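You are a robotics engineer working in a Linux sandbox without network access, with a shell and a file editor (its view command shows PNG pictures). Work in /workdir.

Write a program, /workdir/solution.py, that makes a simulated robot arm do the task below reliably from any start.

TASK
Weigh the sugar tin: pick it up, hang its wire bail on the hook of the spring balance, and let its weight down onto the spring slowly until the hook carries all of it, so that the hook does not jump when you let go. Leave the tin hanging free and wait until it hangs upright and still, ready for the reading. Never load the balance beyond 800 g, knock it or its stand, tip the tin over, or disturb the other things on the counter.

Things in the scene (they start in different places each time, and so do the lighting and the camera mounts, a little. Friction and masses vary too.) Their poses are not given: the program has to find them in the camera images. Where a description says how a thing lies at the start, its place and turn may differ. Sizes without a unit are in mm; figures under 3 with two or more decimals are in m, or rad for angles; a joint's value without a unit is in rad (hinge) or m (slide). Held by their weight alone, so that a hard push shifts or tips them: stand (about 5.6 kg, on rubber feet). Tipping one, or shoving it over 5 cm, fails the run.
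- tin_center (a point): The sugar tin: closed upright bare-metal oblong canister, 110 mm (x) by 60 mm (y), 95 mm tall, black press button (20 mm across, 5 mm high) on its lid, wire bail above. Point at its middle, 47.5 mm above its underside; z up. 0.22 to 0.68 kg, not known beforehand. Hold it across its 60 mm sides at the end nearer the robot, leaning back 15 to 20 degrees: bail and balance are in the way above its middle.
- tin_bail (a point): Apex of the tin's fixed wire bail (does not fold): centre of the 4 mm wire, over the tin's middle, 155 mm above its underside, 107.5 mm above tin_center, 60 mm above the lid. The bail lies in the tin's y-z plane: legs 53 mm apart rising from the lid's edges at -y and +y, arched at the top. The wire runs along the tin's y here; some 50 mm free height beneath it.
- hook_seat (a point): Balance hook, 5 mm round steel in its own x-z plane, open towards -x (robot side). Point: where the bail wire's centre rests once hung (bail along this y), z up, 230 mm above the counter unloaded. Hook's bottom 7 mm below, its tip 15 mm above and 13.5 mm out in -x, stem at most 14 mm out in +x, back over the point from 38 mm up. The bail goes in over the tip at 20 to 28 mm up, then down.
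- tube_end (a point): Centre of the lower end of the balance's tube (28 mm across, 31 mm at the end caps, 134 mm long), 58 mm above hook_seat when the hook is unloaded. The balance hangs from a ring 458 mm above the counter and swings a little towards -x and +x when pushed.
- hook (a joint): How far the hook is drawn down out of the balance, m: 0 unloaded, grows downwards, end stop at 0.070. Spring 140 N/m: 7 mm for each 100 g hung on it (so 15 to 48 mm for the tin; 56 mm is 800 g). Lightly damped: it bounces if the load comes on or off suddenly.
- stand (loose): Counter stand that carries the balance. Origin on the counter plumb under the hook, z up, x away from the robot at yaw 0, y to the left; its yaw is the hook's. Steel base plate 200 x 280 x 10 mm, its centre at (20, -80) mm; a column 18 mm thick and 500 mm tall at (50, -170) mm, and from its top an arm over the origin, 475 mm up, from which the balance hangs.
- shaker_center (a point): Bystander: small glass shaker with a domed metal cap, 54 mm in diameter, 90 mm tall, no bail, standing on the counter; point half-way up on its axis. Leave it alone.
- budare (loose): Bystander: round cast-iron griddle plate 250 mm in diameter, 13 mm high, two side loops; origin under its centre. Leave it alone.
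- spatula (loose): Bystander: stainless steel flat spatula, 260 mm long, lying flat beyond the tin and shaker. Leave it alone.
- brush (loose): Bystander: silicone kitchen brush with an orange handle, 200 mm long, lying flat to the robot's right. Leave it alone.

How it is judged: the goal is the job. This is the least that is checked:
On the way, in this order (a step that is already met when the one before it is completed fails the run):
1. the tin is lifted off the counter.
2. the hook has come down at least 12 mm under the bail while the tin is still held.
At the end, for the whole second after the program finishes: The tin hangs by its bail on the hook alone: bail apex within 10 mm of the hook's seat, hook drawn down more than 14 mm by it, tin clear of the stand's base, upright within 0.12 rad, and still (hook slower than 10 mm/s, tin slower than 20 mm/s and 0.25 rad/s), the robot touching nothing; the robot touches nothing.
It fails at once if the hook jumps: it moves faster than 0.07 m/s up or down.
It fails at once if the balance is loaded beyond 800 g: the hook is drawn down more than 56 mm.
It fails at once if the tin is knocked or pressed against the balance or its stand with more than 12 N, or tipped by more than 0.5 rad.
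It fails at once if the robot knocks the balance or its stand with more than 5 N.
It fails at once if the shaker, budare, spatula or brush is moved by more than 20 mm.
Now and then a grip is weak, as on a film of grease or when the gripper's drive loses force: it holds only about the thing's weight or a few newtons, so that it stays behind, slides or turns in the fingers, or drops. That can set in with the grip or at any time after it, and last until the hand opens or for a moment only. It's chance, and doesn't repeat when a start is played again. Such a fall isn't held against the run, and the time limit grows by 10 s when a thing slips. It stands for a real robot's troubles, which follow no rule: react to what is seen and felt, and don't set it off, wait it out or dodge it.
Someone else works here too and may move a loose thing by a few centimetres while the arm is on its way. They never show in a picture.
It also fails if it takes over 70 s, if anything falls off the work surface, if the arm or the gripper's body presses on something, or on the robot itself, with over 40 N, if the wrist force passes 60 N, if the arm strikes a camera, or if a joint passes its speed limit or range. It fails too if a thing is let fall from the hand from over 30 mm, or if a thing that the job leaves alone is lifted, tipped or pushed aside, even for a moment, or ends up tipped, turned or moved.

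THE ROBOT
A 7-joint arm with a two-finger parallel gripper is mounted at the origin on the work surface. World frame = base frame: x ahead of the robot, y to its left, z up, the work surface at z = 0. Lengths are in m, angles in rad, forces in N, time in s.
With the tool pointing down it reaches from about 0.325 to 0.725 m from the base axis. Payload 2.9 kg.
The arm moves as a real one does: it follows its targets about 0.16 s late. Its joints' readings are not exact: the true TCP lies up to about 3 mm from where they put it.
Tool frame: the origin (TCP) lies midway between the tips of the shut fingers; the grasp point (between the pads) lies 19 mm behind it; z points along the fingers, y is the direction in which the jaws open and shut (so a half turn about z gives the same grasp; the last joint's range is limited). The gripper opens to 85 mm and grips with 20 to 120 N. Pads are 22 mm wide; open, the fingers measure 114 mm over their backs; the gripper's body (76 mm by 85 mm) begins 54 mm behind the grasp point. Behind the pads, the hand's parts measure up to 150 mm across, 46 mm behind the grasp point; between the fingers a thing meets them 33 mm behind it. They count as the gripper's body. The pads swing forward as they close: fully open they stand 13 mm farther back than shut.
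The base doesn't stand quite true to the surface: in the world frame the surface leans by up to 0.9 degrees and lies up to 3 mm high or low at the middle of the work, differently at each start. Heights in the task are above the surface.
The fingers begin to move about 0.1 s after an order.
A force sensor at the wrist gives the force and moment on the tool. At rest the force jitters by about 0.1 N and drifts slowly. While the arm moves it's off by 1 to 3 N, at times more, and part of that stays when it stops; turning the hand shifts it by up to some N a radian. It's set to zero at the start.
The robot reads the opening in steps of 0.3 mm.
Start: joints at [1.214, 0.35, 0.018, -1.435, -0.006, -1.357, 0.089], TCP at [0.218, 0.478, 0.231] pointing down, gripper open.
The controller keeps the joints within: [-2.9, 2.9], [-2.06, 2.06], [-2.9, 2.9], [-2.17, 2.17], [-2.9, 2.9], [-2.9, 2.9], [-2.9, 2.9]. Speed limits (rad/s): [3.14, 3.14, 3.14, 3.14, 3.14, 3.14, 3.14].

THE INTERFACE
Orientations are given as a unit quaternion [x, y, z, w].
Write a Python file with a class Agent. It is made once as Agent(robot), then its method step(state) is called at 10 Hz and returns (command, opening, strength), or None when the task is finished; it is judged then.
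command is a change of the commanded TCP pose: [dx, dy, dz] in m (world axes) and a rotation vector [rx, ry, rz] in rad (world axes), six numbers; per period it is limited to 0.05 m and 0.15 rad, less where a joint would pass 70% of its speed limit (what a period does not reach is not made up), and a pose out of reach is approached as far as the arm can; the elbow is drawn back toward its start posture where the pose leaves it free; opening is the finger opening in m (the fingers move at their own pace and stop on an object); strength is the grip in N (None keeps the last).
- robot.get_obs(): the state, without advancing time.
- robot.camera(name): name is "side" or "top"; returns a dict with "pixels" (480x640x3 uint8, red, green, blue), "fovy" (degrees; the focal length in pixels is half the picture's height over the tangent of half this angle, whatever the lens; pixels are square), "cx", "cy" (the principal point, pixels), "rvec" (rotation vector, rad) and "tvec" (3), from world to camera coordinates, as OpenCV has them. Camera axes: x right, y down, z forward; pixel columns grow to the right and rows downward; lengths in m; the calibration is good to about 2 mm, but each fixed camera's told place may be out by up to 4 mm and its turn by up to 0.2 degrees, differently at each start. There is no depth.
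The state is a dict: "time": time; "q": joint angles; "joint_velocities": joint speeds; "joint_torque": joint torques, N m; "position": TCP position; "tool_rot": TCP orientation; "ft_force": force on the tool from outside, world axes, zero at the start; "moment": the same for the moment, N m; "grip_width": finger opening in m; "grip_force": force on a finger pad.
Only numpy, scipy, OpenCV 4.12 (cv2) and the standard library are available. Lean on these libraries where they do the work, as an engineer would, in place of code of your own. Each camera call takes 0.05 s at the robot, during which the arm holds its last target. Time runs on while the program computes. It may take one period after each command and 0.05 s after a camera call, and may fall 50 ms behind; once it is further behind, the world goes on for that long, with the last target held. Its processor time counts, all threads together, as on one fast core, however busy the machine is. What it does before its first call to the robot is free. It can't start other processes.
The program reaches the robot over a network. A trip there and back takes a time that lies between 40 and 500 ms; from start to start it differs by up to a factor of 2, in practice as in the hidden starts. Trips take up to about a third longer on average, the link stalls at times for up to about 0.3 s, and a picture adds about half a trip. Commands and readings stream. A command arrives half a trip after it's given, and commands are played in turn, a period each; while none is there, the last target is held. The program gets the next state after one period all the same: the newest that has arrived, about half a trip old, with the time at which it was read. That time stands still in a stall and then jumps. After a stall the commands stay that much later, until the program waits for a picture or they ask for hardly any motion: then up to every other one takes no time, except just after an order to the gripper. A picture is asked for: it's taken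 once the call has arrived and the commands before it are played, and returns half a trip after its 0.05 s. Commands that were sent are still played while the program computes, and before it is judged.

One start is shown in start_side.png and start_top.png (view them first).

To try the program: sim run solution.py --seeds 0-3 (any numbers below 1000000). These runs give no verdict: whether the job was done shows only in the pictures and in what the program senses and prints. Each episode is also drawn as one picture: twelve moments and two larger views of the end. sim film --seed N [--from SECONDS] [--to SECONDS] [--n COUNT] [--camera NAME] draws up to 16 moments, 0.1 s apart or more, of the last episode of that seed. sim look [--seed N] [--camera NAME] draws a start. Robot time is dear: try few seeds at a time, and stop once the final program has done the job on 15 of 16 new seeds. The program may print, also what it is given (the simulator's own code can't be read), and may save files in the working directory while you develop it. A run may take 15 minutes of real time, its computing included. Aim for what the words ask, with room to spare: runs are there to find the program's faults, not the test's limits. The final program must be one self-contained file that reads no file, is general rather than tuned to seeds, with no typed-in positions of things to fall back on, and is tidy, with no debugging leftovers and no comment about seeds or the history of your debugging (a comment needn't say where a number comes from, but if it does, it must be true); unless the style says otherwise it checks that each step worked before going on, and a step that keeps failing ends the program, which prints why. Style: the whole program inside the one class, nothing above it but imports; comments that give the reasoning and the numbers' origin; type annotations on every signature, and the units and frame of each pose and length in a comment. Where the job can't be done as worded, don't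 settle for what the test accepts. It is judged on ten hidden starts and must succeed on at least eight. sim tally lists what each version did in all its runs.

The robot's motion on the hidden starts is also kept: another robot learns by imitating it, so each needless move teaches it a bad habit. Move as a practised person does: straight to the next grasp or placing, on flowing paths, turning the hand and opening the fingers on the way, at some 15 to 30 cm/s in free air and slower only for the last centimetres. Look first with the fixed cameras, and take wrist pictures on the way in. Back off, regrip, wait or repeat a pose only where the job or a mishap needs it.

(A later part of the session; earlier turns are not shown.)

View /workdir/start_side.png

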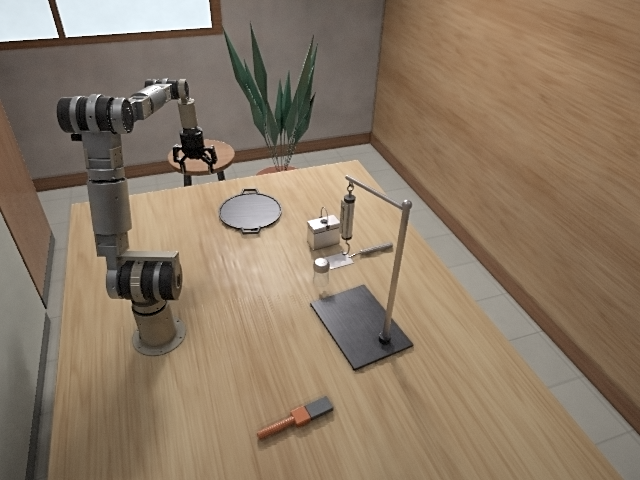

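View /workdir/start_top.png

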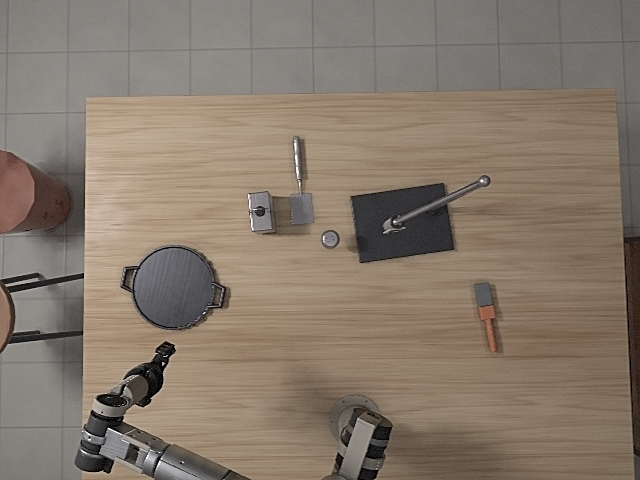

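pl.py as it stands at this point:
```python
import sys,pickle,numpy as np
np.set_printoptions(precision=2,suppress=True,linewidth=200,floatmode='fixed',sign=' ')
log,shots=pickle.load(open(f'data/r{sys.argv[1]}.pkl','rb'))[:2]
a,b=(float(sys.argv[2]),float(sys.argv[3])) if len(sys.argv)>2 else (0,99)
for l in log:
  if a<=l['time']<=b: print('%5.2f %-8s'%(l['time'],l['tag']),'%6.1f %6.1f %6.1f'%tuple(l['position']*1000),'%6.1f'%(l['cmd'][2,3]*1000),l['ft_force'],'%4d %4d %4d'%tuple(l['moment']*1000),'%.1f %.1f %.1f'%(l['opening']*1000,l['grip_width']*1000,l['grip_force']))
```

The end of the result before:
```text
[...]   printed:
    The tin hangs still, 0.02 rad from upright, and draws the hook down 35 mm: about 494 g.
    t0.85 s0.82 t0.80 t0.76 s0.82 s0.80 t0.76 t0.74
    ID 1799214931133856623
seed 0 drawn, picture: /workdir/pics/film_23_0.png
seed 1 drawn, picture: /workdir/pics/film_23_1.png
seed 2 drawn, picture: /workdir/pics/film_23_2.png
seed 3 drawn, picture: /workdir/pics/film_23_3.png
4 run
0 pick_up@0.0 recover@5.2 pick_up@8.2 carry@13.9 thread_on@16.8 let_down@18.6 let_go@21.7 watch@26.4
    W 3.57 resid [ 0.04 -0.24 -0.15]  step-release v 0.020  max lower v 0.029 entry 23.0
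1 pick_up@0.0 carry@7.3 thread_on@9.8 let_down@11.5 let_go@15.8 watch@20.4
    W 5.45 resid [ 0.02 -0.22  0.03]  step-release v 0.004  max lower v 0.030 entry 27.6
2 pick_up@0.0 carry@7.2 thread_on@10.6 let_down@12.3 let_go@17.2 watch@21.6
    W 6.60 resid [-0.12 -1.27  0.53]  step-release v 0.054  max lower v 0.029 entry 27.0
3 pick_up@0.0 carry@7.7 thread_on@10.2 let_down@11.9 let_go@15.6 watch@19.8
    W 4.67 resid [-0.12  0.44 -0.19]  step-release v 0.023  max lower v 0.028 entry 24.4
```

```bash
cd /workdir; python3 pl.py 0 3.8 8.5; python3 pl.py 2 3.8 7.3;  python3 pl.py 2 12 21
```

View /workdir/pics/film_23_0.png

```text
 3.84 pick_up   457.2  182.0   66.2   54.2 [ 0.58 -0.04 -0.07]  -53  193   -4 85.0 84.9 0.0
 3.93 pick_up   459.0  182.6   60.3   54.2 [-0.08  0.24 -0.58]  -44  188    6 85.0 84.9 0.0
 4.04 pick_up   460.2  183.0   56.6   54.2 [ 0.22  0.14  0.10]  -46  197    8 85.0 84.9 0.0
 4.13 pick_up   460.7  183.2   55.4   54.2 [ 0.33 -0.40  0.07]  -65  167    8 85.0 84.9 0.0
 4.23 pick_up   460.9  183.4   54.9   54.2 [ 0.35 -0.02  0.07]  -59  188    8 80.0 84.9 0.0
 4.34 pick_up   460.9  183.5   54.7   54.2 [ 0.28  0.02 -0.03]  -43  195    9 75.0 84.9 0.0
 4.43 pick_up   460.9  183.5   54.6   54.2 [ 0.21  0.12 -0.08]  -52  185  -12 70.0 80.5 0.0
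 4.54 pick_up   460.8  183.4   54.5   54.2 [ 0.31  0.04 -0.07]  -54  188   -2 65.0 75.1 0.0
 4.64 pick_up   460.8  183.4   54.4   54.2 [ 0.43 -0.06 -0.05]  -68  178   -2 60.0 70.4 0.0
 4.74 pick_up   460.8  183.4   54.4   54.2 [ 0.19 -0.05 -0.06]  -50  186    0 55.0 65.3 0.0
 4.84 pick_up   461.0  183.2   54.5   54.2 [-1.50  2.66  1.95]  331  336  129 50.0 60.6 1.6
 4.94 pick_up   461.5  183.6   54.9   54.4 [-3.07 -2.54 12.74] -337  314  -86 50.0 59.1 89.6
 5.04 pick_up   461.6  183.6   54.9   55.4 [-1.52 -0.66  8.77] -171  178  -57 50.0 59.1 89.0
 5.13 pick_up   461.6  183.5   54.8   57.7 [ 0.13 -0.53  1.50]   35   88   11 50.0 59.1 87.2
 5.24 recover   461.3  183.6   54.5   57.7 [ 0.18 -0.33  0.13]   62  189  -21 50.0 60.0 9.7
 5.34 recover   460.6  183.4   54.3   57.7 [ 0.76  0.40  0.51]  176   93  -18 50.0 60.0 8.9
 5.44 recover   459.6  182.9   54.2   57.6 [ 0.46  0.50 -0.31]  189  171   26 50.0 60.0 8.7
 5.78 recover   459.5  182.5   56.4   57.2 [ 0.20 -0.02 -0.74]   97  255    9 50.0 60.0 8.4
 5.88 recover   459.6  182.6   56.6   56.7 [ 0.33 -0.39 -0.71]  -23  258  -26 50.0 60.0 8.4
 5.98 recover   459.6  182.6   56.7   56.1 [ 0.20 -0.48 -0.75]  -48  243  -42 50.0 60.0 8.4
 6.08 recover   459.6  182.6   56.7   55.8 [ 0.25 -0.51 -0.71]  -60  233  -57 50.0 60.0 8.4
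 6.17 recover   459.6  182.6   56.7   55.7 [ 0.34 -0.47 -0.76]  -55  232  -41 50.0 60.0 8.3
 6.28 recover   459.8  182.7   56.7   55.7 [-0.57 -0.90 -0.37] -123  309  -45 60.2 60.0 8.4
 6.38 recover   460.3  182.8   56.9   55.7 [-0.22 -0.81 -0.32] -121  291  -33 60.5 60.0 8.9
 6.48 recover   461.3  183.5   57.3   55.7 [ 1.37 -0.57 -2.09] -139  203  -97 60.9 60.3 0.5
 6.58 recover   461.6  183.8   57.6   55.7 [ 0.28 -0.40 -0.53]  -95  147  -16 61.4 60.6 0.2
 6.68 recover   461.5  184.1   57.6   55.7 [ 0.15 -0.63 -0.23] -131  247  -27 62.1 60.9 0.3
 6.78 recover   461.5  184.4   57.6   55.7 [ 0.04 -0.00  0.12]  -42  190   -1 63.1 61.5 0.0
 6.88 recover   461.4  184.3   57.2   55.7 [-0.00  0.01  0.03]  -45  197    4 85.0 62.1 0.0
 6.98 recover   461.4  184.1   56.9   55.7 [ 0.04  0.14  0.19]  -51  196    8 85.0 63.0 0.0
 7.08 recover   461.5  183.9   56.6   56.4 [ 0.15  0.05  0.06]  -52  186    2 85.0 68.9 0.0
 7.18 recover   461.5  183.8   56.5   59.6 [-0.04  0.16  0.08]  -48  202    6 85.0 82.3 0.0
 7.28 recover   461.5  183.7   56.5   66.6 [ 0.12  0.13  0.02]  -60  191    9 85.0 84.9 0.0
 7.38 recover   461.6  183.7   56.6   77.5 [ 0.42 -0.14 -0.21]  -60  198    1 85.0 84.9 0.0
 7.48 recover   459.7  183.0   60.1   90.8 [ 0.65  0.23 -0.45]  -59  166    3 85.0 84.9 0.0
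 7.58 recover   455.7  181.2   67.0  104.8 [ 0.77  0.21 -0.81]  -60  173    5 85.0 84.9 0.0
 7.68 recover   449.5  179.0   78.8  118.1 [-0.34 -0.22  0.03]  -74  180   -4 85.0 84.9 0.0
 7.78 recover   442.6  177.8   91.8  129.0 [ 0.62  0.51 -0.23]  -49  180  -13 85.0 84.9 0.0
 7.88 recover   435.2  176.7  105.2  136.0 [ 0.27  0.25  0.79]  -54  196    3 85.0 84.9 0.0
 7.98 recover   427.9  176.1  117.8  139.2 [-0.49 -0.54  0.35]  -54  182    2 85.0 84.9 0.0
 8.08 recover   421.9  175.7  128.0  140.0 [ 0.27  0.38  0.54]  -52  194    0 85.0 84.9 0.0
 8.18 pick_up   418.2  173.9  134.2  141.0 [-0.25  0.11  0.40]  -52  179   -3 85.0 84.9 0.0
 3.84 pick_up   401.6  344.9   86.6   58.7 [-0.40 -0.04  0.59]  -24  200   -7 85.0 84.9 0.0
 3.93 pick_up   405.4  344.7   76.2   55.8 [ 0.38  0.12  0.15]   -9  186   14 85.0 84.9 0.0
 4.04 pick_up   408.9  344.4   66.4   55.1 [ 0.87 -0.49 -0.58]  -12  204    3 85.0 84.9 0.0
 4.14 pick_up   411.4  343.9   60.5   55.1 [-0.38 -0.26 -0.11]    3  196   -8 85.0 84.9 0.0
 4.24 pick_up   413.0  343.3   57.4   55.1 [-0.14 -0.20 -0.02]  -23  193   -7 85.0 84.9 0.0
 4.34 pick_up   413.9  342.8   56.2   55.1 [ 0.32 -0.19  0.05]  -33  206    0 85.0 84.9 0.0
 4.43 pick_up   414.1  342.7   55.7   55.1 [ 0.29 -0.20  0.21]   -9  195    4 80.0 84.9 0.0
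 4.54 pick_up   413.8  343.1   55.5   55.1 [ 0.20 -0.24  0.28]  -21  215    0 75.0 84.9 0.0
 4.64 pick_up   413.3  343.7   55.4   55.1 [ 0.24 -0.12  0.36]  -17  210    5 70.0 80.2 0.0
 4.74 pick_up   412.8  344.3   55.3   55.1 [ 0.26 -0.20  0.12]  -12  211    4 65.0 75.1 0.0
 4.84 pick_up   412.3  344.7   55.2   55.1 [ 0.30  0.08 -0.00]  -12  209   -2 60.0 70.4 0.0
 4.94 pick_up   412.1  344.8   55.1   55.1 [-0.11 -2.52  1.65] -331  144 -108 55.0 65.3 0.6
 5.04 pick_up   412.3  344.6   55.2   55.1 [-0.90 -2.36  3.43] -463  121 -156 50.0 60.3 8.6
 5.14 pick_up   412.4  345.2   55.5   55.3 [-1.18 -1.44 10.22] -111   49  -40 50.0 59.1 88.1
 5.24 pick_up   412.4  345.2   55.5   56.4 [-0.31 -1.07  6.76]  -68   45  -23 50.0 59.1 87.7
 5.34 pick_up   412.4  345.3   55.5   58.6 [-1.99 -1.71  9.07] -115  168  -49 50.0 59.1 87.6
 5.43 pick_up   412.4  345.3   55.5   62.1 [-1.84 -2.33  9.16] -203  181  -61 50.0 59.1 87.8
 5.54 pick_up   412.4  345.3   55.5   66.1 [-0.52 -1.80  8.36]  -42   -7  -10 50.0 59.1 87.8
 5.63 pick_up   411.9  345.3   55.6   69.6 [ 1.93 -0.10  0.10]  157    2  -25 50.0 59.1 87.4
 5.74 pick_up   408.1  343.1   56.6   71.8 [-0.89 -1.62 -6.68] -156  895  -58 50.0 59.1 86.5
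 5.84 pick_up   407.4  343.8   60.8   72.8 [-0.49 -0.40 -6.13]  -30  783   -7 50.0 59.1 86.5
 5.94 pick_up   408.3  345.9   66.2   73.1 [-0.25 -0.14 -6.03]   11  702    5 50.0 59.1 86.5
 6.04 pick_up   408.5  347.2   69.6   73.1 [-0.92  0.99 -6.17]   87  846   34 50.0 59.1 86.5
 6.14 pick_up   410.0  346.2   71.5   73.1 [-0.08 -0.34 -6.15]  -50  708  -12 50.0 59.1 86.5
 6.24 pick_up   411.1  345.4   72.5   73.1 [ 0.02 -0.30 -6.26]  -24  732    7 50.0 59.1 86.5
 6.64 pick_up   412.3  344.8   73.3   73.1 [-0.13 -0.29 -6.39]  -10  736   18 50.0 59.1 86.5
 6.75 pick_up   412.3  344.9   73.3   73.1 [-0.01 -0.24 -6.44]  -20  735   14 50.0 59.1 86.5
 6.85 pick_up   412.4  345.0   73.4   73.1 [ 0.03 -0.36 -6.32]   -5  752    6 50.0 59.1 86.5
 6.94 pick_up   412.4  345.0   73.4   73.1 [-0.03 -0.16 -6.36]  -12  749   24 50.0 59.1 86.5
 7.05 pick_up   412.4  345.2   73.5   73.1 [-0.09 -0.33 -6.35]  -30  743    3 50.0 59.1 86.5
 7.15 carry     412.4  345.2   73.5   74.4 [-0.09 -0.18 -6.24]  -12  738   14 50.0 59.1 86.5
 7.25 carry     412.5  345.3   73.6   79.9 [-0.22 -0.21 -6.47]   -4  746    6 50.0 59.1 86.5
12.02 thread_on  626.2 -169.4  152.3  152.0 [-0.07 -0.17 -6.37]   97  727   -3 50.0 59.1 86.8
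12.11 thread_on  631.7 -170.2  152.2  152.0 [-0.03 -0.02 -6.65]  101  703    8 50.0 59.1 86.8
12.22 thread_on  636.8 -170.9  152.2  152.0 [ 0.62 -0.35 -6.21]  100  703    5 50.0 59.1 86.8
12.32 let_down  639.9 -171.3  152.2  150.0 [ 0.25 -0.24 -6.22]  111  718   19 50.0 59.1 86.8
12.41 let_down  641.5 -171.6  152.2  148.0 [ 0.04 -0.06 -6.09]  107  731   14 50.0 59.1 86.8
12.52 let_down  642.0 -171.5  151.5  146.0 [ 0.06 -0.48 -6.53]  108  764   10 50.0 59.1 86.8
12.61 let_down  642.6 -171.5  151.0  144.0 [-0.78 -0.34 -6.69]  131  837   12 50.0 59.1 86.8
12.72 let_down  644.9 -171.9  150.9  142.0 [ 0.73 -0.49 -5.23]   90  611    0 50.0 59.1 86.8
12.82 let_down  644.2 -171.8  148.1  140.0 [-0.32  0.14 -6.11]   95  779   -1 50.0 59.1 86.8
12.92 let_down  643.5 -171.7  145.2  138.0 [-0.48 -0.12 -6.31]  103  764   19 50.0 59.1 86.8
13.02 let_down  643.2 -171.7  142.9  136.0 [-0.09 -0.13 -6.22]  105  741   19 50.0 59.1 86.8
13.12 let_down  643.0 -171.7  140.7  134.0 [ 0.02 -0.16 -6.22]  117  753   24 50.0 59.1 86.8
13.21 let_down  642.9 -171.6  138.7  132.0 [-0.16 -0.31 -6.38]   93  743    6 50.0 59.1 86.8
13.32 let_down  642.8 -171.6  136.5  130.0 [ 0.05  0.11 -6.18]  117  764   10 50.0 59.1 86.8
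13.42 let_down  642.8 -171.5  134.4  128.0 [-0.27 -0.40 -6.20]  108  741   13 50.0 59.1 86.8
13.52 let_down  642.7 -171.5  132.3  126.0 [-0.26 -0.15 -6.15]   96  763    1 50.0 59.1 86.8
13.62 let_down  642.7 -171.5  130.3  124.0 [ 0.03 -0.32 -6.04]  106  754   16 50.0 59.1 86.8
13.72 let_down  642.7 -171.5  128.3  122.0 [ 0.02 -0.28 -6.34]   92  756   21 50.0 59.1 86.8
13.81 let_down  642.7 -171.5  126.5  120.0 [ 0.05 -0.20 -6.13]  102  742    0 50.0 59.1 86.8
13.92 let_down  642.8 -171.6  124.5  118.0 [ 0.23 -0.14 -5.84]   87  726    7 50.0 59.1 86.8
14.02 let_down  642.8 -171.6  122.5  116.0 [-0.27 -0.53 -5.81]   86  688   -1 50.0 59.1 86.8
14.12 let_down  642.9 -171.6  120.6  114.0 [ 0.15 -0.14 -5.43]   79  686    0 50.0 59.1 86.8
14.21 let_down  642.9 -171.6  118.8  112.0 [-0.19 -0.44 -5.11]   63  658   -6 50.0 59.1 86.8
14.32 let_down  642.9 -171.8  116.6  110.0 [ 0.08 -0.23 -4.83]   26  644  -28 50.0 59.1 86.8
14.42 let_down  642.8 -171.8  114.6  108.0 [ 0.07 -0.83 -4.55]   24  613  -69 50.0 59.1 86.9
14.52 let_down  642.8 -171.9  112.6  106.0 [-0.18 -0.87 -4.53]   20  598  -47 50.0 59.1 86.9
14.62 let_down  642.8 -171.9  110.6  104.0 [-0.22 -0.50 -3.77]    5  557  -61 50.0 59.1 86.9
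14.71 let_down  642.8 -172.0  108.8  102.0 [ 0.09 -0.65 -3.87]    0  551  -59 50.0 59.1 86.9
14.81 let_down  642.8 -172.0  106.8  100.0 [-0.28 -0.78 -3.64]    9  517  -50 50.0 59.1 87.0
14.92 let_down  642.8 -172.0  104.6   98.0 [-0.58 -0.85 -3.18]   -8  507  -63 50.0 59.1 87.0
15.02 let_down  642.8 -172.0  102.6   96.0 [-0.50 -0.89 -2.80]   -8  466  -65 50.0 59.1 87.0
15.11 let_down  642.8 -172.0  100.8   94.0 [-0.77 -0.50 -2.55]  -17  447  -61 50.0 59.1 87.1
15.22 let_down  642.8 -172.0   98.6   92.0 [-0.29 -0.60 -2.51]  -10  442  -79 50.0 59.1 87.1
15.31 let_down  642.8 -171.9   96.8   90.0 [-0.26 -0.73 -1.90]  -24  411  -57 50.0 59.1 87.1
15.42 let_down  642.8 -171.9   94.6   88.0 [ 0.12 -0.82 -1.52]  -23  385  -49 50.0 59.1 87.1
15.51 let_down  642.8 -171.9   92.8   86.0 [-0.45 -0.44 -1.14]  -29  357  -49 50.0 59.1 87.2
15.62 let_down  642.9 -171.9   90.6   84.0 [-0.24 -0.90 -0.91]  -27  346  -48 50.0 59.1 87.2
15.72 let_down  642.9 -171.9   88.6   82.2 [-0.02 -0.88 -0.85]  -38  294  -52 50.0 59.1 87.2
15.81 let_down  642.8 -171.9   86.8   81.5 [-0.30 -0.60 -0.65]  -40  292  -80 50.0 59.1 87.2
15.91 let_down  642.7 -172.1   84.8   80.8 [-0.13 -0.37 -0.35]  -57  269  -78 50.0 59.1 87.3
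16.02 let_down  642.6 -172.6   83.2   80.4 [-0.22 -0.85  0.14]  -31  240  -31 50.0 59.1 87.2
16.11 let_down  642.6 -172.6   82.2   79.9 [-0.60 -0.82  0.09]  -51  231  -70 50.0 59.1 87.3
16.22 let_down  642.6 -172.6   81.4   79.5 [-0.22 -1.04  0.21]  -66  248  -58 50.0 59.1 87.3
16.32 let_down  642.6 -172.5   80.9   79.2 [-0.28 -1.81  0.17] -118  243 -127 50.0 59.1 87.4
16.41 let_down  642.6 -172.4   80.5   79.0 [-0.27 -2.39  0.08] -176  237 -192 50.0 59.1 87.5
16.52 let_down  642.6 -172.4   80.0   78.7 [-0.29 -2.92  0.18] -202  253 -231 50.0 59.1 87.5
16.62 let_down  642.6 -172.4   79.7   78.3 [-0.63 -3.00  0.08] -254  242 -252 50.0 59.1 87.6
16.71 let_down  642.6 -172.3   79.4   77.8 [-0.53 -3.29  0.18] -238  245 -276 50.0 59.1 87.6
16.79 let_down  642.6 -172.3   79.2   77.4 [-0.48 -3.45  0.19] -250  235 -275 50.0 59.1 87.6
16.79 let_down  642.6 -172.3   79.2   76.9 [-0.48 -3.45  0.19] -250  235 -275 50.0 59.1 87.6
17.02 let_down  642.6 -172.4   78.3   76.6 [-0.39 -3.19  0.30] -239  230 -258 50.0 59.1 87.6
17.12 let_down  642.7 -172.4   78.1   76.4 [-0.43 -2.77  0.32] -202  222 -234 50.0 59.1 87.5
17.22 let_go    642.7 -172.4   77.6   76.4 [-0.54 -2.45  0.32] -179  201 -206 59.3 59.1 87.5
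17.32 let_go    642.7 -172.4   77.3   76.4 [-0.42 -1.94  0.42] -148  203 -156 59.5 59.1 87.5
17.42 let_go    642.7 -172.5   77.0   76.4 [-0.35 -1.40  0.41] -101  184 -114 59.7 59.1 87.5
17.52 let_go    642.7 -172.6   76.8   76.4 [-0.22 -1.07  0.44]  -55  175  -70 59.9 59.1 87.5
17.62 let_go    642.7 -172.6   76.6   76.4 [-0.14 -0.79  0.49]  -20  175  -31 60.1 59.7 50.6
17.72 let_go    642.6 -172.7   76.5   76.4 [-0.12 -0.52  0.39]  -18  169  -24 60.3 59.7 38.7
17.81 let_go    642.6 -172.7   76.4   76.4 [-0.14 -0.44  0.45]  -23  173  -15 60.4 60.0 28.0
17.92 let_go    642.7 -172.7   76.4   76.4 [-0.20 -0.67  0.50]  -25  170  -23 60.4 60.3 18.0
18.02 let_go    642.6 -172.6   76.3   76.4 [-0.22 -0.62  0.54]  -20  167  -21 60.5 60.3 11.3
18.11 let_go    642.6 -172.6   76.2   76.4 [-0.17 -0.42  0.52]  -16  167  -32 60.5 60.3 7.2
18.22 let_go    642.5 -172.6   76.1   76.4 [-0.07 -0.40  0.64]  -20  164  -33 60.5 60.6 4.8
18.32 let_go    642.5 -172.5   76.0   76.4 [ 0.07 -0.41  0.58]  -14  171  -19 60.6 60.6 3.5
18.42 let_go    642.5 -172.5   75.9   76.4 [-0.20 -0.54  0.64]   -6  171  -35 60.6 60.6 2.8
18.52 let_go    642.4 -172.5   75.8   76.4 [-0.14 -0.27  0.60]  -24  163  -20 60.6 60.6 2.3
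18.62 let_go    642.5 -172.5   75.8   76.4 [-0.23 -0.46  0.60]  -21  155   -9 60.6 60.6 1.9
18.72 let_go    642.6 -172.5   75.7   76.4 [-0.09 -0.43  0.60]  -14  160  -43 60.6 60.6 1.7
18.81 let_go    642.6 -172.5   75.7   76.4 [-0.11 -0.41  0.72]  -16  177  -13 60.6 60.6 1.5
18.92 let_go    642.5 -172.4   75.6   76.4 [-0.18 -0.30  0.73]  -17  166  -24 60.7 60.6 1.1
18.97 let_go    642.5 -172.4   75.5   76.4 [-0.08 -0.22  0.63]  -35  167  -30 60.7 60.6 1.0
18.97 let_go    642.5 -172.4   75.5   76.4 [-0.08 -0.22  0.63]  -35  167  -30 60.8 60.6 1.0
19.21 let_go    642.2 -172.7   75.2   76.4 [-0.24  0.04  0.34]   -3  199    0 60.8 60.6 0.1
19.31 let_go    642.2 -173.1   75.3   76.4 [-0.02 -0.04  0.25]    7  193   -4 60.9 60.6 0.0
19.41 let_go    642.2 -173.3   75.6   76.4 [-0.10 -0.07 -0.14]   16  208   -9 61.1 60.9 0.0
19.51 let_go    642.4 -173.5   76.1   76.4 [ 0.05 -0.07 -0.11]    9  200    2 61.3 60.9 0.0
19.62 let_go    642.5 -173.6   76.5   76.4 [-0.34 -0.13 -0.04]   21  194    5 61.5 60.9 0.0
19.71 let_go    642.4 -173.5   76.6   76.4 [-0.26 -0.21  0.12]   24  193   -3 61.8 61.2 0.0
19.82 let_go    642.2 -173.5   76.4   76.4 [-0.09 -0.11 -0.04]   20  209  -17 62.3 61.2 0.0
19.92 let_go    642.2 -173.5   76.5   76.4 [-0.16 -0.06 -0.07]   32  203   15 62.8 61.5 0.0
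20.02 let_go    642.2 -173.5   76.6   76.4 [-0.16 -0.05 -0.11]   23  206   10 63.6 61.8 0.0
20.12 let_go    642.5 -173.5   76.7   76.4 [-0.13 -0.10 -0.06]   27  200   -1 64.6 62.4 0.0
20.22 let_go    642.5 -173.6   76.7   76.4 [-0.29 -0.12 -0.11]   39  207    2 85.0 62.7 0.0
20.32 let_go    642.5 -173.6   76.7   76.4 [-0.19 -0.07 -0.08]   17  194    2 85.0 63.6 0.0
20.41 let_go    642.6 -173.5   76.8   76.4 [-0.12 -0.15 -0.26]   20  211   -7 85.0 64.4 0.0
20.52 let_go    642.6 -173.6   76.8   77.2 [-0.26 -0.23 -0.17]   14  196   10 85.0 70.4 0.0
20.62 let_go    642.6 -173.6   76.9   80.3 [-0.21 -0.14 -0.13]   21  202   -5 85.0 83.5 0.0
20.71 let_go    642.4 -173.6   76.7   87.3 [-0.11  0.01 -0.33]   25  219    8 85.0 84.9 0.0
20.81 let_go    642.2 -173.5   76.7   98.1 [-0.29 -0.19 -0.32]   10  214   17 85.0 84.9 0.0
20.91 let_go    641.9 -173.5   78.1  111.3 [-0.26 -0.29 -0.13]   12  203   -4 85.0 84.9 0.0
```

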